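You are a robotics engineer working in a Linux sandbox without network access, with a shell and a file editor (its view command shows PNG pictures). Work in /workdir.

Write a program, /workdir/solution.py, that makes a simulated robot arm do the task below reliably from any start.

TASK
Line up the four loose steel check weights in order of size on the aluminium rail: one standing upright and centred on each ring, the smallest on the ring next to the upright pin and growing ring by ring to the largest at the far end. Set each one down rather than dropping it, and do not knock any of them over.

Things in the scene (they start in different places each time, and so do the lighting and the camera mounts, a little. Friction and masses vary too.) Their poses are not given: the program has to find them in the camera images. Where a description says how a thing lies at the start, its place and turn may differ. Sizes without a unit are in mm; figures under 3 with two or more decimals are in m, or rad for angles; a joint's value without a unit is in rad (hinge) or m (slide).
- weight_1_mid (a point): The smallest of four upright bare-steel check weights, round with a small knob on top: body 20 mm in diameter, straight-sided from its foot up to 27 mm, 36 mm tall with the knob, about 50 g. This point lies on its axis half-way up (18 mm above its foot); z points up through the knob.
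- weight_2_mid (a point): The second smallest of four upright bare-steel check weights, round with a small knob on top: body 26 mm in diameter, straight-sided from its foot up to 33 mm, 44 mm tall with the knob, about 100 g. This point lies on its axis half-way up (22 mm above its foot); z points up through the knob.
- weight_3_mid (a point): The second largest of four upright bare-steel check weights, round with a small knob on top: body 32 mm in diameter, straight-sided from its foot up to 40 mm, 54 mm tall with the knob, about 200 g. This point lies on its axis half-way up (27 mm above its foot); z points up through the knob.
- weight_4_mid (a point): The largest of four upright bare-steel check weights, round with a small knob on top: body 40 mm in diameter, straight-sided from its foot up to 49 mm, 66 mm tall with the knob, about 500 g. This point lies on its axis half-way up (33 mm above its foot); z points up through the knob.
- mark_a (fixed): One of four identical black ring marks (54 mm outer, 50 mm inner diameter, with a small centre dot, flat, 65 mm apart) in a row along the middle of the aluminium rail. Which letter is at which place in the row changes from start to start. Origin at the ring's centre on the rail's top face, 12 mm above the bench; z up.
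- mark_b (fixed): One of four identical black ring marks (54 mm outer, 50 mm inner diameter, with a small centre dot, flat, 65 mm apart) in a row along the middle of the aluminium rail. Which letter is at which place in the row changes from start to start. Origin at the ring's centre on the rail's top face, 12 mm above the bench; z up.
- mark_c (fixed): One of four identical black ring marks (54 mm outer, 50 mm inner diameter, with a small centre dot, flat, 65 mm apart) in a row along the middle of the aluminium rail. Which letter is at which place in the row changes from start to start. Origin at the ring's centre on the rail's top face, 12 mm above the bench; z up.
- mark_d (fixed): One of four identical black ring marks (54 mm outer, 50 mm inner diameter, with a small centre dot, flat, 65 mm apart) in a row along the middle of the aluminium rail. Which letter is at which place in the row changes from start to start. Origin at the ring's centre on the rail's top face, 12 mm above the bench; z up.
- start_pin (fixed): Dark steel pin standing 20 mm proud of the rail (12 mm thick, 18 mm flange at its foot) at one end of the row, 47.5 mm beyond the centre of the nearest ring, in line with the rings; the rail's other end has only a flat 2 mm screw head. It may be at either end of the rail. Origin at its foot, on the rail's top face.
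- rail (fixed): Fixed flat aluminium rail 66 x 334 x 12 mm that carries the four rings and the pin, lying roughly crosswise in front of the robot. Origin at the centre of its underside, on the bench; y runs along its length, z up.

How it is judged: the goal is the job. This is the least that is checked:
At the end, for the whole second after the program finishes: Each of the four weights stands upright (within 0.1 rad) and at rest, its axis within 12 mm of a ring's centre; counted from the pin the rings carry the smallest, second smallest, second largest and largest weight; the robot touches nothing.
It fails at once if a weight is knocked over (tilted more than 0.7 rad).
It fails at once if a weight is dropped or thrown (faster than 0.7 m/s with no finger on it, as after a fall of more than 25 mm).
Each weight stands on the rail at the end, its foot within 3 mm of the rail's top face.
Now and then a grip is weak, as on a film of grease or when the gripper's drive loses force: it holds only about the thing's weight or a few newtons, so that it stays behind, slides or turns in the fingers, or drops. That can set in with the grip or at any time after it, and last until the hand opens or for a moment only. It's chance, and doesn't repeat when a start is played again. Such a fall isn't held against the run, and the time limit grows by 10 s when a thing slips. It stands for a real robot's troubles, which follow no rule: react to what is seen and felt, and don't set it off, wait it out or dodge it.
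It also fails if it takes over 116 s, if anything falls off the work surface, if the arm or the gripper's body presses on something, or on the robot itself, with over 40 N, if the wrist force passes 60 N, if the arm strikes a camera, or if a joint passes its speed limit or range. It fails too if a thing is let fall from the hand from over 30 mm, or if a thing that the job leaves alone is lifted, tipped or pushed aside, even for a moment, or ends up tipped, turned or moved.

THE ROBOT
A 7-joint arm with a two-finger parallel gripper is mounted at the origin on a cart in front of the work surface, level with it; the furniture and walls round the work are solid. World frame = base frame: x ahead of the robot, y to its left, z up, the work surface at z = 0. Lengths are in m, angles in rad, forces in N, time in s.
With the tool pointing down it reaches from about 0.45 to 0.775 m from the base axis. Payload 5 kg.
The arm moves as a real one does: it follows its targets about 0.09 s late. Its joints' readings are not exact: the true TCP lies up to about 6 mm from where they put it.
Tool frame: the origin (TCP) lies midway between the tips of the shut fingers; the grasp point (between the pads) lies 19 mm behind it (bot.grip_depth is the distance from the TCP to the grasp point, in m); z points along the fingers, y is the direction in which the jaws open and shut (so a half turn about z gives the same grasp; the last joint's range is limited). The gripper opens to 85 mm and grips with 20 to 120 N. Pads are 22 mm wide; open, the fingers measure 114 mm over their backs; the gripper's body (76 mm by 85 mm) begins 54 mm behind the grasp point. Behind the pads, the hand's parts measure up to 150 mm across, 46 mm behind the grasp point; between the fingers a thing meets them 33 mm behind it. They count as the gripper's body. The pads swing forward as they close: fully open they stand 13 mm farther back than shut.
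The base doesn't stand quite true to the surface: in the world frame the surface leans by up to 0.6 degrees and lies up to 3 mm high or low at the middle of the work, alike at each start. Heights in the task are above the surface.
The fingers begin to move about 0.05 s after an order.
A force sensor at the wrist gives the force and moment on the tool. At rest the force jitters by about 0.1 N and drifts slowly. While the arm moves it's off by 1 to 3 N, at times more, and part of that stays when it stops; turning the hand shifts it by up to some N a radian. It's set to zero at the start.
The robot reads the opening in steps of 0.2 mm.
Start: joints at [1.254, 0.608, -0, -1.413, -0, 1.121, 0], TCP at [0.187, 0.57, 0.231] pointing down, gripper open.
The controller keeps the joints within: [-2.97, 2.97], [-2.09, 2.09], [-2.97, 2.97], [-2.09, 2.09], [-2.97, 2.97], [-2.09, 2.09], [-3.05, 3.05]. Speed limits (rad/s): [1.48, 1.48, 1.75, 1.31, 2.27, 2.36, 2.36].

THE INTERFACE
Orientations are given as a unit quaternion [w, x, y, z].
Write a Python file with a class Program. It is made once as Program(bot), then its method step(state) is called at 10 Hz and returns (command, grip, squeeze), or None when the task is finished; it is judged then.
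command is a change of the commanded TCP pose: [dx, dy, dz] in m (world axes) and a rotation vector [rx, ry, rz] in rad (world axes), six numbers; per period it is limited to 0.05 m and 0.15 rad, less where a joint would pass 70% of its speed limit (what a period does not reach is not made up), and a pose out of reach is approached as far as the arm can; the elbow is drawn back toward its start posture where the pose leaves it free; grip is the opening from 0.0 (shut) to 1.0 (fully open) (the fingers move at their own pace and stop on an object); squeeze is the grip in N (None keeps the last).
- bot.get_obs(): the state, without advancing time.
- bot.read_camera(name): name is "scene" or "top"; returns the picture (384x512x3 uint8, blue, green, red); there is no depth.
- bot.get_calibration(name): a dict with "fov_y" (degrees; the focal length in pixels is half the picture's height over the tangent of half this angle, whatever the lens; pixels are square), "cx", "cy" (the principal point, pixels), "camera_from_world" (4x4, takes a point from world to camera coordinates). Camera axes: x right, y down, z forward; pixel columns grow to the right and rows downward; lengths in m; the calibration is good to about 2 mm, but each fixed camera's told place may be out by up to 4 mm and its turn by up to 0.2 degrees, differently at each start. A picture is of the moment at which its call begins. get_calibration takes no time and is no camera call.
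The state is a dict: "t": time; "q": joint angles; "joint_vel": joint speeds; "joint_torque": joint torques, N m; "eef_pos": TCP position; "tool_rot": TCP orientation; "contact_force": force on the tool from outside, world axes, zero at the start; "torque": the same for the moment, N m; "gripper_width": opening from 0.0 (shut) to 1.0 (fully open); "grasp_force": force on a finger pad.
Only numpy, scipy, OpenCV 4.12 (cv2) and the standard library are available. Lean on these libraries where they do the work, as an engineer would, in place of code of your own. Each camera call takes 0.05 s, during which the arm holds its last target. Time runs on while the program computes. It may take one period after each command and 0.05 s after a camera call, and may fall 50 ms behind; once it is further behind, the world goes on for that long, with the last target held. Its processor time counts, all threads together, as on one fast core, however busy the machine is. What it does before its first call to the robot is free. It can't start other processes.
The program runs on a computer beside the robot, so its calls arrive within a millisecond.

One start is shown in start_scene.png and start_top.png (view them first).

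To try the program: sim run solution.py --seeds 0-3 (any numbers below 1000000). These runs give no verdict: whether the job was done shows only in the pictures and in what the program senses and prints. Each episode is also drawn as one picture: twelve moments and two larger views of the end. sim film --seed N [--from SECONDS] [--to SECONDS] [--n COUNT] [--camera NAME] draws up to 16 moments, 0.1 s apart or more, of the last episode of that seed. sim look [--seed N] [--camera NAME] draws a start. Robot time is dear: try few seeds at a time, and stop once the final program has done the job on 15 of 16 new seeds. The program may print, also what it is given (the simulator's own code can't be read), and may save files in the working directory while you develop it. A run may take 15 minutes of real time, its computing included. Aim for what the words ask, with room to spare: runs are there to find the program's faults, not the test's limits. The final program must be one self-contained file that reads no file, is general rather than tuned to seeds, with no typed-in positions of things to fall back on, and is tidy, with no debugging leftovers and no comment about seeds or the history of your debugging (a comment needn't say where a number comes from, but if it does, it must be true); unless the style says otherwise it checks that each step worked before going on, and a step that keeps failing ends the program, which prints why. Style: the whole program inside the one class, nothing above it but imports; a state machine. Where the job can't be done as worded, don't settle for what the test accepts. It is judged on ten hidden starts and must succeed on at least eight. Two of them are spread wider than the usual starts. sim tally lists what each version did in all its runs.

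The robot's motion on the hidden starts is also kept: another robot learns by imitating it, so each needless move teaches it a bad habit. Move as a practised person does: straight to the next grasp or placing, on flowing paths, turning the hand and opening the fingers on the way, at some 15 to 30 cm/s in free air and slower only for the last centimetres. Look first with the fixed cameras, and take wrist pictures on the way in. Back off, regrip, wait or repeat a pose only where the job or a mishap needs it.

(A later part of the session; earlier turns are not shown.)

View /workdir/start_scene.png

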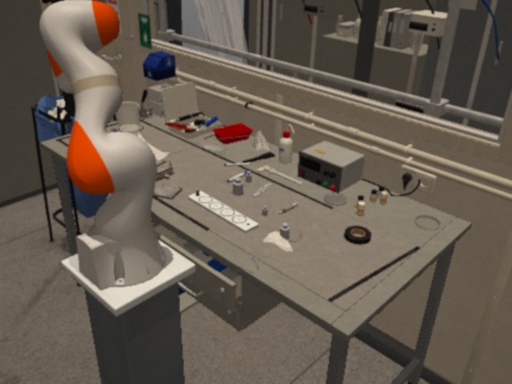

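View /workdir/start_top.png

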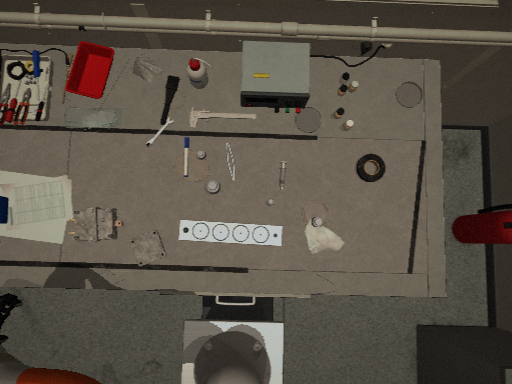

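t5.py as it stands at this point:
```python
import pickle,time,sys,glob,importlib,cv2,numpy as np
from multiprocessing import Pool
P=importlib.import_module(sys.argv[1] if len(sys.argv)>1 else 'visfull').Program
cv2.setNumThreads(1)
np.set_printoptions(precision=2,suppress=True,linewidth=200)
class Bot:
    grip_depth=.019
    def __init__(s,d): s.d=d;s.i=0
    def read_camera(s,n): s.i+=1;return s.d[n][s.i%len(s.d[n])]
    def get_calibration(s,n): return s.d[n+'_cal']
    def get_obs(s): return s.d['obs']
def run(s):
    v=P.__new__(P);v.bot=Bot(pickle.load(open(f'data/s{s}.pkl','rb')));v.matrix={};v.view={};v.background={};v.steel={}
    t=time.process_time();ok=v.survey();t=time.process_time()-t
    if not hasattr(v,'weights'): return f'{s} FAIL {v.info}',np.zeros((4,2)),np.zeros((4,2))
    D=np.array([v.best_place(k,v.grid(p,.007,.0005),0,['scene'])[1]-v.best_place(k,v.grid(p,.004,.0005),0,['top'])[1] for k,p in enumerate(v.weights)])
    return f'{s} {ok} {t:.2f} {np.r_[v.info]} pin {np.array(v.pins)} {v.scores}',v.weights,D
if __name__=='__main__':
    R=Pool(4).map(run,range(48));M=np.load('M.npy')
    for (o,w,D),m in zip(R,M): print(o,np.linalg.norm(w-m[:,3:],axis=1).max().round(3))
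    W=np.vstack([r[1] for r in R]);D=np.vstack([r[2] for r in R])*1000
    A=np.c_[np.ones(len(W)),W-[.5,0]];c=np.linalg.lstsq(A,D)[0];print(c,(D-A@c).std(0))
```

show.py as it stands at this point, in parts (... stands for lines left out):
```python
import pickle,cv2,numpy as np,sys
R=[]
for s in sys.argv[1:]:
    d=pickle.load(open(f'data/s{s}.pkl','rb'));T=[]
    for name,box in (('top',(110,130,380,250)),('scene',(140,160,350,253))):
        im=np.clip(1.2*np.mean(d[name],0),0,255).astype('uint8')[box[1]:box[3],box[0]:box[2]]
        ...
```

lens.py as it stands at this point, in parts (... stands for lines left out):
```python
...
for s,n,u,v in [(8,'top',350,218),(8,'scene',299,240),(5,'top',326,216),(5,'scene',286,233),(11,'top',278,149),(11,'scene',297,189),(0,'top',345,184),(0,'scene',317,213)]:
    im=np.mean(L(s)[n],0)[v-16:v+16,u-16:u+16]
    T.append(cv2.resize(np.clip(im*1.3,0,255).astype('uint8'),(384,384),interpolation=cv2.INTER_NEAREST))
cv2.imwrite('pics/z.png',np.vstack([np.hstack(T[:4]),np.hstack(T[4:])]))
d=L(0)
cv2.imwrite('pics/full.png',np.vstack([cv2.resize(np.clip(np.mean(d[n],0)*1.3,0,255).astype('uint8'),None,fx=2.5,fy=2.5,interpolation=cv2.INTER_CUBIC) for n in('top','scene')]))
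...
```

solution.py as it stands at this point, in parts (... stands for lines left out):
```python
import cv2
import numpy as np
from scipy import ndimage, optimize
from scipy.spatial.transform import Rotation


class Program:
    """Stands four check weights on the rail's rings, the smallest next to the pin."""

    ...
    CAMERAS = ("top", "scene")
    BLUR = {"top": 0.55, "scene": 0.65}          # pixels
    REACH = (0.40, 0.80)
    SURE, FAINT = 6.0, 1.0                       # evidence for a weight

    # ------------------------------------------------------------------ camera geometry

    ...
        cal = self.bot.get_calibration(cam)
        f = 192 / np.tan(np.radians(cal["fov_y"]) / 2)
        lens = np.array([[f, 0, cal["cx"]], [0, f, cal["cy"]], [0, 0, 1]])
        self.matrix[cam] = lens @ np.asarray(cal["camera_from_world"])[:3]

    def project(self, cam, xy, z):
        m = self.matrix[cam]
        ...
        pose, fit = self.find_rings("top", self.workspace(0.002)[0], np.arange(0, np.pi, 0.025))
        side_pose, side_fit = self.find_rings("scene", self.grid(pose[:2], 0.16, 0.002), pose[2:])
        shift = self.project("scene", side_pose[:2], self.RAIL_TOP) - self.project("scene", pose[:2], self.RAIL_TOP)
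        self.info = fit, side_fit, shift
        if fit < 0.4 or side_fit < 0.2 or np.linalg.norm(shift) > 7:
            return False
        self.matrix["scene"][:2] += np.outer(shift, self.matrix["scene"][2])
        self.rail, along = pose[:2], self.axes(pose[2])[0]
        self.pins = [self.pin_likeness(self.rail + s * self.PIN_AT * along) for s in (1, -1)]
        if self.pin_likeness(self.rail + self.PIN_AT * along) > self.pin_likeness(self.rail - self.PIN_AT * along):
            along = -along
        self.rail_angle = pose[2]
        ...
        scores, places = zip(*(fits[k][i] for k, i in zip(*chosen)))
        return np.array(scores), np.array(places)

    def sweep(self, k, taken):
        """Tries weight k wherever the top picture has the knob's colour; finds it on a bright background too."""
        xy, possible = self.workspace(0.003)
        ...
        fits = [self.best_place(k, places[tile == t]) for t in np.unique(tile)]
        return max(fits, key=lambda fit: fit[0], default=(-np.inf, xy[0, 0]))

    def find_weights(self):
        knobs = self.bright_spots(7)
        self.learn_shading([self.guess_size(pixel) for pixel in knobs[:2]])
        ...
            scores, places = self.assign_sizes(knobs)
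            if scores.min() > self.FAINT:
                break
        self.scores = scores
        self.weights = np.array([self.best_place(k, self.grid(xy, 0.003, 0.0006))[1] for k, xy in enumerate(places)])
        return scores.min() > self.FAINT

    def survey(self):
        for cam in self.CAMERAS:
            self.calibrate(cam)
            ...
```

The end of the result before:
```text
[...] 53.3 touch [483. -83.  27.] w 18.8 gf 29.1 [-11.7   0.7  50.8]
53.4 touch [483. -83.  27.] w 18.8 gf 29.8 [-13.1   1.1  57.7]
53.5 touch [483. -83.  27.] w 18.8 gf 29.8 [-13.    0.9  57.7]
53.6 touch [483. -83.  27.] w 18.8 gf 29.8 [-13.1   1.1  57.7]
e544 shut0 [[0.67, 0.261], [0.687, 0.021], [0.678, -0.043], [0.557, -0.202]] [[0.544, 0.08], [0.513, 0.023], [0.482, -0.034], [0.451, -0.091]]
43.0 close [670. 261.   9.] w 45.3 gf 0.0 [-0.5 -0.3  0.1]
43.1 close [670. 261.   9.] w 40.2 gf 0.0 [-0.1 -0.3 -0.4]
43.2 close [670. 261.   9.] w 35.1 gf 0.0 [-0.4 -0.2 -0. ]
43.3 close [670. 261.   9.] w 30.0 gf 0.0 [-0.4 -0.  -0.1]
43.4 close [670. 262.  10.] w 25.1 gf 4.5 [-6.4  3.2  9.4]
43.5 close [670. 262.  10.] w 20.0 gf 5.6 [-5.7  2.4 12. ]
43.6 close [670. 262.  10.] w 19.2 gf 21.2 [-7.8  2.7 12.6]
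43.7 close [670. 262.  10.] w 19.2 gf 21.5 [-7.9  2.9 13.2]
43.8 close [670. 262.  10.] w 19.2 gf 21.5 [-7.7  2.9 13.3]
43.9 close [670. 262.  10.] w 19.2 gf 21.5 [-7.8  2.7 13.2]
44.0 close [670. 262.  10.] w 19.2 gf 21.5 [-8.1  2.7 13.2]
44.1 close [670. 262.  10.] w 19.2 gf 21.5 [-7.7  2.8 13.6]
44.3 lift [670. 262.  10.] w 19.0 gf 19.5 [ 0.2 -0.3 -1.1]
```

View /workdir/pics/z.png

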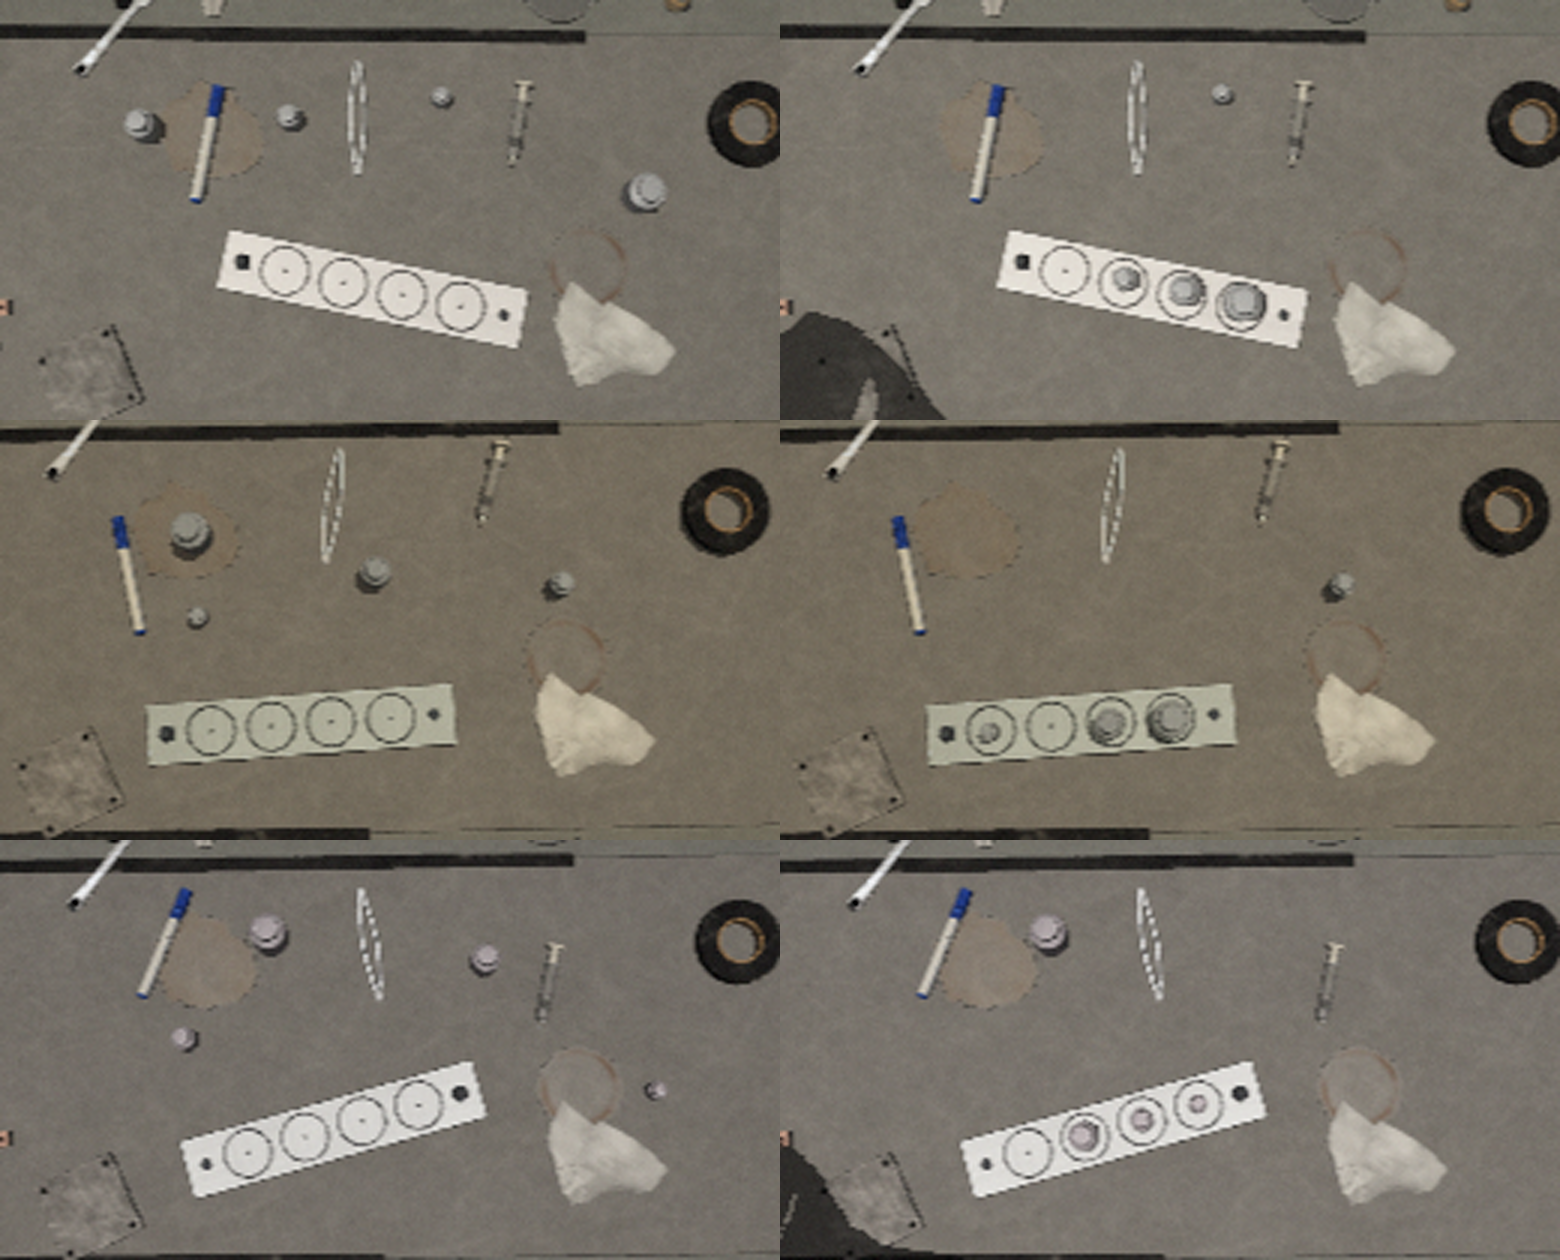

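```bash
cd /workdir; python3 - <<'E'
s=open('visfull.py').read()
s=s[:s.index("    def survey(self):")]
s=s.replace("""    SURE, FAINT = 6.0, 1.0                       # evidence for a weight
""","""    SURE, FAINT = 6.0, 1.0                       # levels of evidence for a weight

    # The bench's height as a * x + b * y + c, measured with the cameras and, by touch, with the arm.
    # All other heights in the program are counted from the bench.
    BENCH_SEEN = (0.0, 0.007, 0.0035)
    BENCH_FELT = (0.006, 0.0075, 0.001)

    # Handling.
    PERIOD = 0.1
    FULL_OPENING = 0.085
    SQUEEZE = 20.0
    GRIP_AT = (0.010, 0.014, 0.020, 0.028)       # fingertips above the weight's foot
    JAW_GAP = 0.012                              # between each open pad and the weight
    CLUTTER_HEIGHT = 0.016
    TRAVEL_HEIGHT = 0.10
    TRAVEL_SPEED, CARRY_SPEED, ACCELERATION = 0.29, 0.22, 0.7
    FEEL_SPEED, TOUCH_SPEED = 0.008, 0.004       # the arm is stiff: about 45 N per mm
    CENTRED = 0.006
    TRIES = 6                                    # grips per weight

    def __init__(self, bot):
        self.bot = bot
        self.matrix, self.view, self.background, self.steel = {}, {}, {}, {}
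        self.obs = bot.get_obs()
        self.pose = self.measured_pose()         # commanded x, y, height and heading of the jaws
        self.home = self.pose.copy()
        self.recent_steps = np.zeros((2, 4))
        self.path = []
        self.opening = self.FULL_OPENING
        self.todo = {0, 1, 2, 3}
        self.unseen = {}                         # placed weights not yet seen in place: the hand offset used
        self.doubtful = set()                    # weights whose place is unknown after a slip
        self.grips = [0] * 4
        self.looks = 0
        self.enter(self.survey)

    def step(self, state):
        if abs(state["t"] - self.obs["t"] - self.PERIOD) > 0.02:
            self.recent_steps[:] = np.nan
        self.obs = state
        self.track_shortfall()
        before = self.pose.copy()
        while self.state is not None:            # a state that hands over without moving loses no period
            current = self.state
            self.ticks += 1
            current()
            if self.state == current or np.any(self.pose != before):
                break
        if self.state is None:
            return None
        dx, dy, dz, turn = change = self.pose - before
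        self.recent_steps = np.array([change, self.recent_steps[0]])
        dz += np.dot(self.BENCH_FELT[:2], (dx, dy))
        return [dx, dy, dz, 0.0, 0.0, turn], self.opening / self.FULL_OPENING, self.SQUEEZE

    def enter(self, state):
        self.state, self.ticks = state, 0

    def give_up(self, reason):
        print("Stopped:", reason)
        self.enter(None)

    # ------------------------------------------------------------------ states

    def survey(self):
        \"\"\"Finds the rail, the weights and the clutter before the arm comes into view.\"\"\"
        for cam in self.CAMERAS:
            self.calibrate(cam)
            picture = self.photograph(cam, frames=2)
            self.background[cam] = self.colours(cv2.medianBlur(picture, 25))
            if cam == "top":
                self.bench = self.colours(cv2.medianBlur(picture, 61) + 0.01)
        missing = "the rail" if not self.find_rail() else "all four weights" if not self.find_weights() else None
        if missing is None:
            self.map_surroundings()
            self.enter(self.choose)
        elif self.ticks == 4:
            self.give_up(f"cannot find {missing}")

    def choose(self):
        \"\"\"Sets off for the largest weight left, so that no taller one stands beside the hand on the bench.\"\"\"
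        if self.doubtful & self.todo or (self.doubtful and not self.todo):
            self.plan_travel(self.viewing_pose(self.weights[max(self.doubtful & self.todo or self.doubtful)]))
            self.enter(self.look_again)
        elif self.todo:
            k = self.k = max(self.todo)
            xy = self.weights[k]
            height = self.support(xy) + self.GRIP_AT[k]
            self.opening = 2 * (self.RADIUS[k] + self.JAW_GAP) if self.pose[2] < self.TRAVEL_HEIGHT and \\
                self.width() < 2 * (self.RADIUS[k] + self.JAW_GAP) else self.opening
            self.plan_travel(np.r_[xy + self.hand_offset, height, self.grip_heading(xy, height)])
            self.enter(self.reach)
        elif self.pose[2] < self.TRAVEL_HEIGHT - 0.005:
            self.plan_travel(np.r_[self.pose[:2], self.TRAVEL_HEIGHT, self.pose[3]])
            self.enter(self.withdraw)
        else:
            print("All four weights are placed.")
            self.enter(None)

    def reach(self):
        \"\"\"Brings the open fingers down around the weight.\"\"\"
        if self.ticks == 1:
            self.free_force = self.obs["contact_force"]
        if self.pose[2] > self.TRAVEL_HEIGHT - 0.02:
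            self.opening = 2 * (self.RADIUS[self.k] + self.JAW_GAP)
        if np.linalg.norm(self.obs["contact_force"] - self.free_force) > 12:
            self.pose = self.measured_pose() + [0, 0, 0.005, 0]
            self.lose_track("the hand met something on its way")
        elif self.path:
            self.advance()
        else:
            self.enter(self.grip)

    def grip(self):
        \"\"\"Shuts the fingers, and lifts only if they hold something of the right size firmly.\"\"\"
        k = self.k
        if self.ticks == 1:
            self.grips[k] += 1
            if self.grips[k] > self.TRIES:
                return self.give_up(f"weight {k + 1} is not in place after {self.TRIES} grips")
        if self.ticks == 2:
            self.check_placed()
        shut = 2 * self.RADIUS[k] - 0.006        # wider than the knob, which must not snag if the body slides out
        if self.opening > shut:
            self.opening = max(shut, self.opening - 0.008)
        elif self.holding() and self.firm():
            self.pick, self.held_width, self.slid = self.pose.copy(), self.width(), False
            self.plan_carry()
            self.enter(self.carry)
        elif self.ticks > 6 and self.holding():
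            print(f"Weight {k + 1}: weak grip, gripping again.")
            self.enter(self.regrip)
        elif self.ticks > 6:
            self.lose_track("it is not between the fingers")

    def carry(self):
        \"\"\"Carries the weight along the path and feels for the touch-down, watching the grip all the way.\"\"\"
        k = self.k
        lifted_only = np.linalg.norm(self.pose[:2] - self.pick[:2]) < 0.012
        if not self.holding():
            self.weights[k] = (self.pick if lifted_only else self.measured_pose())[:2] - self.hand_offset
            if not lifted_only:
                return self.lose_track("it slipped out on the way")
            print(f"Weight {k + 1}: stayed behind, gripping again.")
            return self.enter(self.regrip)

        if self.ticks <= 2:
            self.held_width, self.loads = self.width(), []
        load = self.obs["contact_force"][2]
        push = load - np.median(self.loads[-8:]) if self.loads else 0.0
        self.loads.append(load)
        lowering = not self.path or (self.path[0][2] < self.pose[2] < self.landing[2] + 0.025)
        if lowering and push > 4:
            self.touch_height = self.measured_pose()[2] - self.landing[2]
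            self.pose[2] = self.measured_pose()[2] + push / 60e3
            return self.enter(self.release)
        if not self.path:
            self.touch_height = np.inf           # a slack grip lets the weight land unfelt
            return self.enter(self.release)

        here = (self.pick if lifted_only else self.pose)[:2] - self.hand_offset
        if not self.firm() and self.bound_for_ring and self.room_at(here):
            print(f"Weight {k + 1}: the grip has gone slack, setting it down.")
            self.slid = True
            self.plan_set_down(here)
        elif self.firm() and not self.bound_for_ring:
            self.plan_carry()
        elif not self.slid and (not self.firm() or self.width() < self.held_width - 1e-4):
            self.slid = True
        self.lower_gently()

    def release(self):
        \"\"\"Opens the fingers around the standing weight.\"\"\"
        k = self.k
        if not self.fingers_opened():
            return
        self.weights[k] = self.landing[:2] - self.hand_offset
        if self.bound_for_ring:
            self.todo.remove(k)
            self.unseen[k] = self.hand_offset
            if abs(self.touch_height) > 0.003:
                print(f"Weight {k + 1}: it moved in the fingers, its place needs a look.")
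                self.doubtful.add(k)
        self.enter(self.choose)

    def regrip(self):
        \"\"\"Opens the fingers for another try.\"\"\"
        if self.fingers_opened():
            self.enter(self.choose)

    def look_again(self):
        \"\"\"Takes the arm out of the cameras' way and looks for the weights whose place is in doubt.\"\"\"
        if self.path:
            return self.advance()
        for cam in self.CAMERAS:
            self.photograph(cam)
        for k in sorted(self.doubtful):
            _, xy = self.sweep(k, np.delete(self.weights, k, 0), self.weights[k], 0.10)
            score, xy = self.best_place(k, self.grid(xy, 0.004, 0.0008), self.support(xy))
            if score > self.FAINT:
                self.note_place(k, xy)
        self.looks = self.looks + 1 if self.doubtful else 0
        if self.looks == 3:
            return self.give_up(f"weight {max(self.doubtful) + 1} is not to be seen standing anywhere near")
        self.enter(self.choose)

    def withdraw(self):
        \"\"\"Lifts the hand clear of the finished row.\"\"\"
        if self.path:
            return self.advance()
        self.check_placed()
        self.enter(self.choose)

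    # ------------------------------------------------------------------ checks

    def measured_pose(self):
        x, y, z = self.obs["eef_pos"]
        jaw = Rotation.from_quat(np.roll(self.obs["tool_rot"], -1)).apply([0, 1, 0])
        return np.array([x, y, z - np.dot(self.BENCH_FELT, (x, y, 1)), np.arctan2(jaw[1], jaw[0])])

    def track_shortfall(self):
        \"\"\"The controller drops what a period cannot reach; this keeps the commanded pose true to it.\"\"\"
        miss = self.measured_pose() - (self.pose - [0.72, 0.06] @ self.recent_steps)
        miss[3] = (miss[3] + np.pi) % (2 * np.pi) - np.pi
        if np.linalg.norm(miss[:3]) > 0.002 or abs(miss[3]) > 0.03:
            self.pose = self.pose + miss

    def width(self):
        return self.obs["gripper_width"] * self.FULL_OPENING

    def holding(self):
        return -0.003 < self.width() - 2 * self.RADIUS[self.k] < 0.002

    def firm(self):
        return self.obs["grasp_force"] > 0.6 * self.SQUEEZE

    def fingers_opened(self):
        if self.ticks == 1:
            self.opening = min(max(2 * self.RADIUS[self.k], self.width()) + 2 * self.JAW_GAP, self.FULL_OPENING)
        if self.width() > self.opening - self.JAW_GAP:
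            return True
        if self.ticks > 30:
            self.give_up("the fingers do not open")
        return False

    def lose_track(self, why):
        print(f"Weight {self.k + 1}: {why}, looking for it again.")
        self.doubtful.add(self.k)
        self.enter(self.regrip)

    def check_placed(self):
        \"\"\"Measures the placed weights that the arm neither hides nor shades, and learns the hand's offset.\"\"\"
        if not self.unseen:
            return
        for cam in self.CAMERAS:
            self.photograph(cam)
        for k, offset in list(self.unseen.items()):
            _, xy = self.best_place(k, self.grid(self.rings[k], 0.016, 0.002), self.RAIL_TOP)
            score, xy = self.best_place(k, self.grid(xy, 0.002, 0.0005), self.RAIL_TOP)
            if score > self.SURE and self.evidence("top", k, xy[None], self.RAIL_TOP)[0] > 0:
                if k not in self.doubtful:       # along the rail, the offsets at grip and at placing cancel
                    across = self.axes(self.rail_angle)[1]
                    self.next_offset = offset - across * np.dot(across, xy - self.rings[k])
                self.note_place(k, xy)

    def note_place(self, k, xy):
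        \"\"\"Records where weight k was seen; it is to be moved unless it stands centred on its ring.\"\"\"
        self.weights[k] = xy
        self.unseen.pop(k, None)
        self.doubtful.discard(k)
        if np.linalg.norm(xy - self.rings[k]) < self.CENTRED:
            self.todo.discard(k)
        else:
            self.todo.add(k)

    # ------------------------------------------------------------------ room for the hand

    def obstacles(self):
        \"\"\"The pin and the other weights, as rows of x, y, radius and top.\"\"\"
        weights = np.c_[self.weights, self.RADIUS, self.support(self.weights) + self.HEIGHT]
        return np.vstack([np.delete(weights, self.k, 0), [*self.pin, self.PIN_RADIUS, self.RAIL_TOP + self.PIN_HEIGHT]])

    def hand_clearance(self, xy, headings, height, gap, obstacles):
        \"\"\"For each pose, how far the obstacles are from the hand, its pads `gap` from its middle.\"\"\"
        offset = obstacles[:, :2] - np.reshape(xy, (-1, 1, 2))
        local = np.abs(offset @ self.axes(headings).transpose(2, 1, 0))
        clearance = np.full(len(headings), 0.1)
        for half, underside in (((gap + 0.015, 0.012), 0), ((gap + 0.032, 0.02), 0.025),
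                                ((0.075, 0.02), 0.04), ((0.043, 0.043), 0.065)):
            distance = np.linalg.norm(np.maximum(local - half, 0), axis=-1) - obstacles[:, 2]
            in_the_way = obstacles[:, 3] + 0.005 > height + underside
            clearance = np.minimum(clearance, distance[:, in_the_way].min(1, initial=0.1))
        return clearance

    def room_at(self, xy):
        \"\"\"Whether the held weight could be stood on the bare bench at xy and be gripped there again.\"\"\"
        things = np.vstack([self.obstacles(), self.clutter])
        gap = (np.linalg.norm(things[:, :2] - xy, axis=1) - things[:, 2]).min() - self.RADIUS[self.k]
        return gap > 0.02 or np.linalg.norm(xy - self.weights[self.k]) < 0.008

    @staticmethod
    def wrist_allows(xy, heading):
        return np.abs(np.arctan2(xy[1], xy[0]) - heading - np.pi / 2) < 2.85

    def place_heading(self):
        \"\"\"The jaws open across the rail, clear of the neighbours.\"\"\"
        heading = self.rail_angle - np.pi / 2
        return heading if self.wrist_allows(self.rings[self.k], heading) else heading - np.pi

    def grip_heading(self, xy, height):
        \"\"\"The heading that keeps the fingers clear of everything else for the least turning.\"\"\"
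        headings = self.place_heading() + np.radians(np.arange(-180, 181, 5))
        headings = headings[self.wrist_allows(xy, headings)]
        cost = np.abs(headings - self.place_heading()) + 0.5 * np.abs(headings - self.pose[3])
        for things, importance in ((self.obstacles(), 12), (self.clutter, 4)):
            clearance = self.hand_clearance(xy, headings, height, self.RADIUS[self.k] + self.JAW_GAP, things)
            cost += importance * np.maximum(1 - clearance / 0.014, 0) ** 2
        return headings[cost.argmin()]

    def viewing_pose(self, xy):
        \"\"\"Where to hold the hand while looking at xy: to the left of it, then to the right, then as at the start.\"\"\"
        if self.looks == 2:
            return self.home
        bearing = np.clip(np.arctan2(xy[1], xy[0]) + (0.5, -0.5)[self.looks], -0.9, 1.1)
        spot = 0.52 * self.axes(bearing)[0]
        return np.r_[spot, 0.16, min(self.pose[3], bearing + 1.2)]

    # ------------------------------------------------------------------ paths

    def plan(self, corners, heading, speed, rounding, turn_above):
        \"\"\"Sets the path, one pose per period: through the rounded corners, turning while above a height.\"\"\"
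        corners = np.vstack([self.pose[:3], corners])
        along = np.r_[0, np.cumsum(np.linalg.norm(np.diff(corners, axis=0), axis=1) + 1e-9)]
        marks = np.linspace(0, along[-1], int(along[-1] / 0.001) + 4)
        points = interpolate.interp1d(along, corners, axis=0)(marks)
        reach = np.linalg.norm(points[:, :2], axis=1)
        points[:, :2] *= np.maximum(min(0.46, reach[0], reach[-1]) / reach, 1)[:, None]
        pad = int(4000 * rounding)
        padded = np.pad(points, ((pad, pad), (0, 0)), "reflect", reflect_type="odd")
        points = ndimage.gaussian_filter1d(padded, 1000 * rounding, axis=0)[pad:-pad]

        turning = np.cumsum(ndimage.gaussian_filter1d(1e-6 + (points[:, 2] > turn_above), 5))
        turning = (turning - turning[0]) / (turning[-1] - turning[0])
        poses = np.c_[points, self.pose[3] + (heading - self.pose[3]) * turning ** 2 * (3 - 2 * turning)]

        steps = np.diff(poses, axis=0)
        length = np.linalg.norm(steps[:, :3], axis=1) + 1e-9
        curvature = np.linalg.norm(np.gradient(steps[:, :3] / length[:, None], axis=0), axis=1) / length
        stretch = (points[:, :2] ** 2).sum(1) + (points[:, 2] - 0.06) ** 2      # shoulder to wrist, squared
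        elbow = np.arccos(np.clip((stretch - 0.42 ** 2 - 0.40 ** 2) / (2 * 0.42 * 0.40), -1, 1))
        slowness = np.max([np.full_like(length, 1 / speed), np.sqrt(curvature / (1.5 * self.ACCELERATION)),
                           np.abs(np.diff(elbow)) / length / 0.8, np.abs(steps[:, 3]) / length / 1.0], axis=0)
        middle = np.cumsum(length) - length / 2
        gained = 2 * self.ACCELERATION * middle
        limit = np.minimum(slowness ** -2, np.minimum(gained, self.ACCELERATION * (length.sum() - middle)))
        limit = np.minimum.accumulate(limit - gained) + gained
        limit = np.minimum.accumulate((limit + gained)[::-1])[::-1] - gained
        times = np.r_[0, np.cumsum(length / np.sqrt(np.maximum(limit, 1e-18)))]
        ticks = np.linspace(0, times[-1], int(np.ceil(times[-1] / self.PERIOD)) + 1)[1:]
        self.path = list(interpolate.interp1d(times, poses, axis=0)(ticks))

    def advance(self):
        self.pose = self.path.pop(0)

    def lower_gently(self):
        \"\"\"Advances, but creeps through the heights at which the weight may touch down; it hangs lower if it slid.\"\"\"
        above = self.pose[2] - self.landing[2]
        slack = self.SHOULDER[self.k] - self.GRIP_AT[self.k] + 0.002 if self.slid else 0.013
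        creep = self.PERIOD * (self.FEEL_SPEED if above > 0.0012 else self.TOUCH_SPEED)
        lowest = self.pose[2] - creep - 0.7 * max(above - slack, 0)
        self.pose = self.path[0].copy()
        if len(self.path) > 1 or self.pose[2] >= lowest:
            self.path.pop(0)
        self.pose[2] = max(self.pose[2], lowest)

    def plan_travel(self, goal):
        \"\"\"Moves the empty hand over the weights, or straight there if it is already above the goal.\"\"\"
        if np.linalg.norm(goal[:2] - self.pose[:2]) < 0.012:
            over = [np.r_[goal[:2], self.pose[2]], goal[:3]]
            return self.plan(over, self.pose[3], self.TRAVEL_SPEED, 0.005, 0)
        over = [np.r_[end[:2], max(end[2], self.TRAVEL_HEIGHT)] for end in (self.pose, goal)]
        self.plan(over + [goal[:3]], goal[3], self.TRAVEL_SPEED, 0.02, self.TRAVEL_HEIGHT - 0.02)

    def plan_carry(self):
        \"\"\"The shortest low way to the ring that passes around the other weights and the pin, or else over them.\"\"\"
        k, things, heading = self.k, self.obstacles(), self.place_heading()
        start, end = self.pose[:2] - self.hand_offset, self.rings[k]
        u = np.linspace(0, 1, 40)[:, None]
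        headings = self.pose[3] + (heading - self.pose[3]) * (u * u * (3 - 2 * u))[:, 0]
        aside = self.axes(np.arctan2(*(end - start)[::-1]))[1]
        lowest = self.RAIL_TOP + self.HEIGHT[k] + 0.001
        routes = []
        for height, share, bulge in itertools.product(lowest + np.arange(0, 0.08, 0.015), (0.15, 0.5, 0.85),
                                                      np.arange(-0.12, 0.13, 0.02)):
            bend = start + share * (end - start) + bulge * aside
            route = (1 - u) ** 2 * start + 2 * u * (1 - u) * bend + u ** 2 * end
            tall = things[things[:, 3] + 0.005 > height - self.SHOULDER[k]]
            gap = np.linalg.norm(route[:, None] - tall[:, :2], axis=-1) - tall[:, 2] - self.RADIUS[k]
            gap = np.minimum(gap.min(1, initial=0.1), self.hand_clearance(route, headings, height, self.RADIUS[k], things))
            length = np.linalg.norm(np.diff(route, axis=0), axis=1).sum()
            routes.append((length + 3 * height + 50 * max(0.018 - gap.min(), 0), height, route))
        _, height, route = min(routes, key=lambda r: r[0])
        route = route + (1 - u) * self.hand_offset + u * self.next_offset
        self.hand_offset, self.bound_for_ring = self.next_offset, True
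        self.landing = np.r_[route[-1], self.RAIL_TOP + self.GRIP_AT[k]]
        corners = np.vstack([np.c_[route, np.full(len(route), height)], self.landing - [0, 0, 0.003]])
        self.plan(corners, heading, self.CARRY_SPEED, 0.011, height - 0.008)

    def plan_set_down(self, xy):
        self.landing, self.bound_for_ring = np.r_[xy + self.hand_offset, self.support(xy) + self.GRIP_AT[self.k]], False
        corners = [np.r_[self.landing[:2], self.pose[2]], self.landing - [0, 0, 0.001]]
        self.plan(corners, self.pose[3], self.CARRY_SPEED, 0.005, 0)
""")
s=s.replace("import cv2\n","import itertools\n\nimport cv2\n").replace("from scipy import ndimage","from scipy import interpolate, ndimage")
s=s.replace("""        self.matrix[cam] = lens @ np.asarray(cal["camera_from_world"])[:3]
""","""        world_from_bench = np.eye(4)
        world_from_bench[2, [0, 1, 3]] = self.BENCH_SEEN
        self.matrix[cam] = lens @ (np.asarray(cal["camera_from_world"]) @ world_from_bench)[:3]
""")
s=s.replace("        self.info = fit, side_fit, shift\n","").replace("        self.scores = scores\n","")
s=s.replace("        self.pins = [self.pin_likeness(self.rail + s * self.PIN_AT * along) for s in (1, -1)]\n","")
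s=s.replace("""        self.rail, along = pose""","""        # Both cameras err (by some 3 mm and 1 pixel), so the hand aims between their two opinions.
        gain = (self.project("scene", pose[:2] + 0.003 * np.eye(2), 0) - self.project("scene", pose[:2], 0)).T
        self.hand_offset = self.next_offset = 0.003 * gain.T @ np.linalg.solve(gain @ gain.T + np.eye(2), shift)
        self.rail, along = pose""")
a=s.index("    def sweep(");b=s.index("    def find_weights")
s=s[:a]+'''    def sweep(self, k, taken, centre=(0, 0), radius=np.inf):
        """Tries weight k wherever the top picture has the knob's colour; finds it on a bright background too."""
        xy, possible = self.workspace(0.003)
        foot = self.support(xy)
        knob = self.steel["top"][3]
        pixels = self.project("top", xy, foot + self.HEIGHT[k])
        seen = self.sample(self.view["top"], pixels)
        possible &= np.linalg.norm((seen - knob) / [0.3, 0.15, 0.15], axis=-1) < knob[0]
        possible &= seen[..., 0] > 1.1 * self.sample(self.bench, pixels)[..., 0]
        possible &= np.linalg.norm(xy - centre, axis=-1) < radius
        for other in taken:
            possible &= np.linalg.norm(xy - other, axis=-1) > 0.022
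        places, foot = xy[possible], foot[possible]
        tile = np.floor(places / 0.08) @ [100, 1] + foot
        fits = [self.best_place(k, places[tile == t], foot[tile == t][0]) for t in np.unique(tile)]
        return max(fits, key=lambda fit: fit[0], default=(-np.inf, xy[0, 0]))

'''+s[b:]
s+='''    def map_surroundings(self):
        """Keeps the pictures without the weights as backgrounds, and lists what else lies on the bench."""
        covered = {}
        for cam in self.CAMERAS:
            mask = np.zeros(self.view[cam].shape[:2], bool)
            for k, xy in enumerate(self.weights):
                pixels = self.draw_weight(cam, k, xy, 0)[0] + self.project(cam, xy, self.SHOULDER[k])
                mask[tuple(pixels.round().astype(int).T[::-1])] = True
            covered[cam] = ndimage.binary_dilation(mask)
            self.background[cam] = np.where(covered[cam][..., None], self.background[cam], self.view[cam])
        top = self.view["top"]
        ridge = cv2.morphologyEx(top[..., 0], cv2.MORPH_TOPHAT, np.ones((9, 9)))
        lighter = np.minimum(ridge, top[..., 0] - 0.95 * self.bench[..., 0]) > 0.15 * self.bench[..., 0]
        coloured = np.linalg.norm((top - self.bench)[..., 1:], axis=-1) > 50
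        xy, _ = self.workspace(0.003)
        things = ((lighter | coloured) & ~covered["top"]).astype(np.float32)
        spots = xy[(self.sample(things, self.project("top", xy, self.CLUTTER_HEIGHT / 2)) > 0.5) | (self.support(xy) > 0)]
        self.clutter = np.c_[spots, np.tile([0.001, self.CLUTTER_HEIGHT], (len(spots), 1))]
'''
open('solution.py','w').write(s)
E
cat > mkdev.sh <<'E'
sed 's/^class Program:/class Base:/' solution.py > dev.py; cat devtail.py >> dev.py
E
cat > devtail.py <<'E'

import pickle
class Tap:
    def __init__(s,b): s.b=b;s.pics=[]
    def __getattr__(s,n): return getattr(s.b,n)
    def read_camera(s,n):
        im=s.b.read_camera(n);s.pics.append((s.b.get_obs()['t'],n,im));return im
class Program(Base):
    def __init__(s,bot):
        s.log=[];s.fin=False;super().__init__(Tap(bot))
    def note_place(s,k,xy):
        print('  seen %.1f'%s.obs['t'],k,((xy-s.rings[k])*1000).round(1));super().note_place(k,xy)
    def track_shortfall(s):
        p=s.pose.copy();super().track_shortfall()
        if np.any(p!=s.pose): print('  SHORT %.1f'%s.obs['t'],(s.pose-p).round(4))
    def enter(s,st):
        if st==s.release: print('  touch %.1f k%d %.1f mm slid=%s F=%.0f turn=%.2f'%(s.obs['t'],s.k,s.touch_height*1000,s.slid,s.obs['contact_force'][2],s.pick[3]-s.pose[3]))
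        if st==s.regrip: print('  regrip at %.1f'%s.obs['t'],s.ticks,s.pose.round(3))
        if st is None and not s.fin and hasattr(s,'weights'):
            s.fin=True;print('  END %.1f'%s.obs['t']);s.plan_travel(np.r_[.25,.5,.2,s.pose[3]]);st=s.audit
        super().enter(st)
    def audit(s):
        if s.path: return s.advance()
        for c in s.CAMERAS: s.photograph(c)
        r=[s.best_place(k,s.grid(s.rings[k],.014,.0007),.012) for k in range(4)]
        print('  AUDIT',' '.join('%.1fmm(%.0f)'%(1000*np.linalg.norm(p-s.rings[k]),sc) for k,(sc,p) in enumerate(r)))
        key='%d_%d'%tuple(s.rings[0]*1000);print('  key',key)
        pickle.dump(dict(log=s.log,pics=s.bot.pics,cal={c:s.bot.get_calibration(c) for c in s.CAMERAS}),open('/workdir/data/r%s.pkl'%key,'wb'));s.enter(None)
    def step(s,o):
        r=super().step(o);s.log.append((s.state.__name__ if s.state else '',s.pose.copy(),s.opening,o));return r
E
cat > t6.py <<'E'
import pickle,time,cv2,numpy as np
from solution import Program as P
from t5 import Bot
T=[];R=[]
for s in range(48):
    d=pickle.load(open(f'data/s{s}.pkl','rb'));v=P(Bot(d));v.step(d['obs'])
    H=[]
    for k in (3,2,1,0):
        v.k=k;t=time.process_time();h=v.grip_heading(v.weights[k],v.GRIP_AT[k]);t1=time.process_time()
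        cl=[v.hand_clearance(v.weights[k],np.array([h]),v.GRIP_AT[k],v.RADIUS[k]+.012,o)[0]*1000 for o in(v.obstacles(),v.clutter)]
        v.pose=np.r_[v.weights[k],v.GRIP_AT[k],h];t2=time.process_time();v.plan_carry();t3=time.process_time()
        H.append((k,v.weights[k].copy(),h,np.array(v.path),'%5.2f %3.0f %3.0f z%3.0f n%d'%(h-v.place_heading(),*cl,max(p[2] for p in v.path)*1000,len(v.path))));v.weights[k]=v.rings[k]
    print(s,' | '.join(h[4] for h in H),'%.3f %.3f'%(t1-t,t3-t2),np.linalg.norm(v.rings,axis=1).min().round(3),(v.hand_offset*1000).round(1))
    if s in(1,2,5,6,20,25,30,45):
        im=cv2.resize(d['top'][0],None,fx=3,fy=3,interpolation=cv2.INTER_CUBIC);px=lambda p:(v.project('top',p,.008)*3+1).astype(np.int32)
        for p in px(v.clutter[:,:2]): cv2.circle(im,tuple(map(int,p)),0,(0,0,255))
        for k,w,h,path,_ in H:
            a=v.RADIUS[k]+.027;cv2.polylines(im,[px(w+np.array([[a,.012],[a,-.012],[-a,-.012],[-a,.012]])@v.axes(h))],1,(0,255,0));cv2.polylines(im,[px(path[:,:2])],0,(255,255,0))
        T.append(im[390:790,330:1150])
cv2.imwrite('pics/z.png',np.vstack([np.hstack(T[i:i+2]) for i in range(0,8,2)]))
E
OMP_NUM_THREADS=1 python3 t6.py
```

View /workdir/pics/z.png

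```text
0  0.00 100 100 z 79 n21 |  0.00 100  49 z 67 n25 |  0.00 100  44 z 57 n18 |  0.00 100  66 z 49 n20 0.026 0.024 0.473 [0.  0.3]
1  0.00  34 100 z 79 n23 |  0.00  63  27 z 67 n17 |  0.00 100  54 z 57 n26 |  0.00  58  47 z 49 n14 0.026 0.024 0.433 [ 2.1 -1.1]
2  0.00 100 100 z 79 n17 |  0.00  27  43 z 67 n19 |  0.00 100  80 z 57 n17 |  0.00 100  40 z 49 n19 0.029 0.024 0.46 [-1.3  2.1]
3  0.00 100 100 z 79 n21 |  0.00  97  59 z 67 n22 |  0.00  47  25 z 57 n19 |  0.00 100  31 z 49 n21 0.018 0.024 0.445 [-0.5  0.8]
4  0.00 100 100 z 79 n24 | -0.61  13  35 z 67 n20 |  0.00  38  35 z 57 n18 |  0.00 100  72 z 49 n17 0.021 0.025 0.504 [-0.1  0.2]
5  0.00  88 100 z 79 n29 | -0.87  14  26 z 67 n18 |  0.00  49  34 z 57 n18 |  0.00  62  33 z 49 n15 0.019 0.025 0.457 [-0.2  0.3]
6  0.00 100 100 z 79 n29 |  0.00 100  63 z 67 n22 |  0.00  25  30 z 57 n18 |  0.00  59  20 z 49 n16 0.023 0.024 0.558 [0.3 1.3]
7  0.00 100 100 z 79 n21 |  0.00 100  45 z 67 n26 |  0.00  61  38 z 87 n25 |  0.26  15  29 z 49 n20 0.021 0.024 0.481 [-0.5 -0. ]
8  0.00 100 100 z 79 n20 |  0.00 100  48 z 67 n29 |  0.00 100  31 z 57 n16 |  0.00 100  36 z 49 n21 0.030 0.024 0.441 [ 1.8 -0.1]
9  0.00 100 100 z 79 n19 |  0.00  48  72 z 67 n25 |  0.44  18  24 z 57 n14 |  0.00  35  13 z 49 n15 0.018 0.024 0.565 [-0.9  2.1]
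10  0.00  52 100 z 79 n18 | -0.79  16  12 z 67 n17 |  0.00 100  26 z 57 n27 |  0.00  66  57 z 49 n15 0.019 0.024 0.481 [1.5 0.5]
11  0.00 100 100 z 79 n20 |  0.00  23  37 z 67 n21 |  0.00 100  23 z 57 n20 |  0.00  98  35 z 94 n30 0.030 0.025 0.435 [-0.4 -0.1]
12  0.00 100 100 z 79 n21 |  0.00  66  38 z 67 n20 |  0.00  14  36 z 57 n17 | -0.52  50  13 z 49 n15 0.020 0.024 0.557 [ 1.  -1.4]
13  0.00 100 100 z 79 n18 |  0.00 100  46 z 67 n19 |  0.00 100  21 z 72 n28 |  0.00 100  74 z 49 n18 0.022 0.024 0.489 [-0.   0.4]
14  0.00  45 100 z 79 n26 |  0.00  93  56 z 67 n22 |  0.00 100  74 z 57 n22 |  0.00 100  29 z 64 n31 0.018 0.025 0.42 [0.9 0.7]
15  0.00 100 100 z 79 n27 |  0.00  48  20 z 67 n14 |  0.00 100  28 z 57 n19 |  0.00 100  88 z 49 n28 0.016 0.025 0.434 [ 2.2 -1.3]
16  0.00 100 100 z 79 n16 |  0.00  58  58 z 67 n21 |  0.00  35  20 z 57 n13 |  0.00 100  29 z 49 n18 0.022 0.026 0.47 [1.3 0.8]
17  0.00  89 100 z 79 n16 |  0.00 100  58 z 97 n24 |  0.35  79  12 z 57 n20 |  0.00  24  13 z 49 n13 0.020 0.025 0.531 [0.3 0.2]
18  0.00  28 100 z 79 n26 |  0.00  54  30 z 67 n18 |  0.00 100  96 z 57 n27 |  0.00 100  17 z 49 n21 0.021 0.025 0.438 [ 1.7 -2.1]
19  0.00 100 100 z 79 n17 |  0.00  52  30 z 67 n23 |  0.00 100  55 z 57 n23 |  0.00  78  38 z 49 n18 0.020 0.026 0.432 [-2.3 -0.7]
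20  0.00 100 100 z 79 n23 |  0.00 100  59 z 67 n20 |  0.00 100 100 z 57 n28 |  0.00 100  45 z 49 n19 0.023 0.025 0.448 [1.2 0.6]
21  0.00 100 100 z 79 n18 |  0.00 100  32 z 67 n18 |  0.00 100  80 z 57 n26 |  0.00 100  57 z 49 n18 0.023 0.026 0.479 [1.1 1.5]
22  0.00  61 100 z 79 n20 |  0.00  24  41 z 67 n17 |  0.00  64  42 z 87 n26 |  0.00  42  34 z 49 n14 0.020 0.026 0.568 [-0.9 -0.2]
23  0.00  35 100 z 79 n20 |  0.00 100  70 z 67 n27 |  0.00 100  36 z 57 n22 |  0.00  45  62 z 49 n16 0.025 0.025 0.445 [-0.  1.]
24  0.00  66 100 z 79 n17 |  0.00 100  60 z 67 n19 |  0.00  79  67 z 57 n22 |  0.00 100  13 z 49 n20 0.018 0.025 0.433 [-0.3 -2.3]
25  0.00 100 100 z 79 n20 |  0.00  49  28 z 67 n17 |  0.00  54  34 z 57 n18 |  0.00  22  40 z 49 n15 0.021 0.026 0.495 [ 0.7 -1.6]
26  0.00 100 100 z 79 n20 |  0.00 100  60 z 67 n24 | -2.01 100   8 z 72 n34 |  0.00  20  44 z 49 n18 0.022 0.025 0.492 [-1.1  0.4]
27  0.00 100 100 z 79 n21 |  0.00  35  11 z 67 n14 |  0.00  35  56 z 57 n18 | -0.26  84   2 z 49 n16 0.017 0.025 0.495 [-1.1  1. ]
28  0.00  31 100 z 79 n17 |  0.00  89  30 z 67 n20 |  0.00  82  97 z 57 n20 |  0.00  48  26 z 49 n14 0.023 0.025 0.491 [-0.5 -0.7]
29  0.00 100 100 z 79 n30 |  0.00  70  28 z 67 n19 |  0.00  75  32 z 57 n21 |  0.00  51  32 z 49 n15 0.022 0.025 0.456 [ 3.3 -1.6]
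30  0.00  39 100 z 79 n19 |  0.00  93  41 z 67 n17 |  0.00  91  35 z 57 n18 |  0.00  76  21 z 49 n24 0.022 0.026 0.454 [ 1.8 -0.4]
31  0.00  87 100 z 79 n21 |  0.00 100  38 z 82 n34 |  0.00 100  78 z 57 n18 |  0.00  35  15 z 49 n22 0.020 0.026 0.451 [-1.4  1.1]
32  0.00 100 100 z 79 n18 |  0.00  77  23 z 67 n20 |  0.00 100  20 z 57 n22 | -0.87  18  13 z 49 n18 0.019 0.025 0.445 [-0.3 -2.2]
33  0.00  31 100 z 79 n25 |  0.00  95  33 z 67 n23 |  0.00 100  63 z 57 n23 |  0.00  49  53 z 49 n15 0.023 0.025 0.492 [ 1.7 -1.8]
34  0.00  52 100 z 79 n15 |  0.00 100  48 z 82 n25 |  0.00 100 100 z 57 n23 |  1.22  17  19 z 49 n21 0.020 0.024 0.515 [-0.7  1.6]
35  0.00 100 100 z 79 n18 |  0.00  32   8 z 67 n19 |  0.00 100  95 z 57 n25 | -0.61  56  14 z 49 n15 0.024 0.026 0.443 [ 1.3 -2.7]
36  0.00  57 100 z 79 n20 |  0.00 100  19 z 67 n22 |  0.00 100  67 z 57 n23 |  0.00 100  82 z 49 n29 0.025 0.027 0.466 [2.7 0.5]
37  0.00 100 100 z 79 n14 |  0.00  91  31 z 67 n18 |  0.00 100  74 z 57 n23 |  0.00 100  77 z 64 n34 0.019 0.026 0.47 [-0.4 -1.5]
38  0.00  39 100 z 79 n18 |  0.00 100  52 z 82 n23 |  0.00 100  41 z 57 n19 |  0.00  21  28 z 49 n20 0.024 0.025 0.441 [ 0.1 -2.4]
39  0.00 100 100 z 79 n23 |  0.00  96  56 z 67 n20 |  0.09  13  31 z 57 n19 |  1.13  14  23 z 49 n21 0.029 0.025 0.484 [ 2.2 -1.5]
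40  0.00 100 100 z 79 n30 | -0.09  18   9 z 82 n19 |  0.00 100  38 z 87 n27 |  0.96  14  13 z 49 n20 0.023 0.025 0.536 [1.7 2.9]
41  0.00 100 100 z 79 n17 |  0.00 100  86 z 67 n25 |  0.00  89  30 z 57 n16 |  0.00 100  77 z 49 n25 0.026 0.026 0.467 [ 1.8 -1.3]
42  0.00  36 100 z 79 n23 |  0.00  88  38 z 67 n20 |  0.00  89  31 z 57 n18 |  0.00  49  14 z 49 n15 0.019 0.025 0.435 [-0.4 -0.7]
43  0.00 100 100 z 79 n16 |  0.00  94  20 z 67 n16 | -0.52  62   2 z 57 n16 |  0.00 100  24 z 49 n28 0.023 0.026 0.488 [1.3 1.8]
44  0.00  35 100 z 79 n17 |  0.00  41  29 z 67 n17 |  0.00  67  50 z 57 n19 | -0.44 100   4 z 49 n27 0.022 0.025 0.536 [0.3 1.4]
45  0.00  56 100 z 79 n18 |  0.00  68  31 z 67 n23 |  0.00  78  38 z 57 n16 |  0.00  97  30 z 49 n23 0.020 0.025 0.458 [-3.7  3.9]
46  0.00  66 100 z 79 n25 |  0.00 100  52 z 67 n20 |  0.00  69  37 z 57 n17 |  0.00 100  75 z 64 n30 0.030 0.025 0.526 [-1.1 -0.5]
47  0.00  88 100 z 79 n26 |  0.00  22  36 z 67 n15 |  0.00  18  25 z 57 n19 |  0.00 100  30 z 49 n29 0.031 0.026 0.553 [-0.9  0.8]
```

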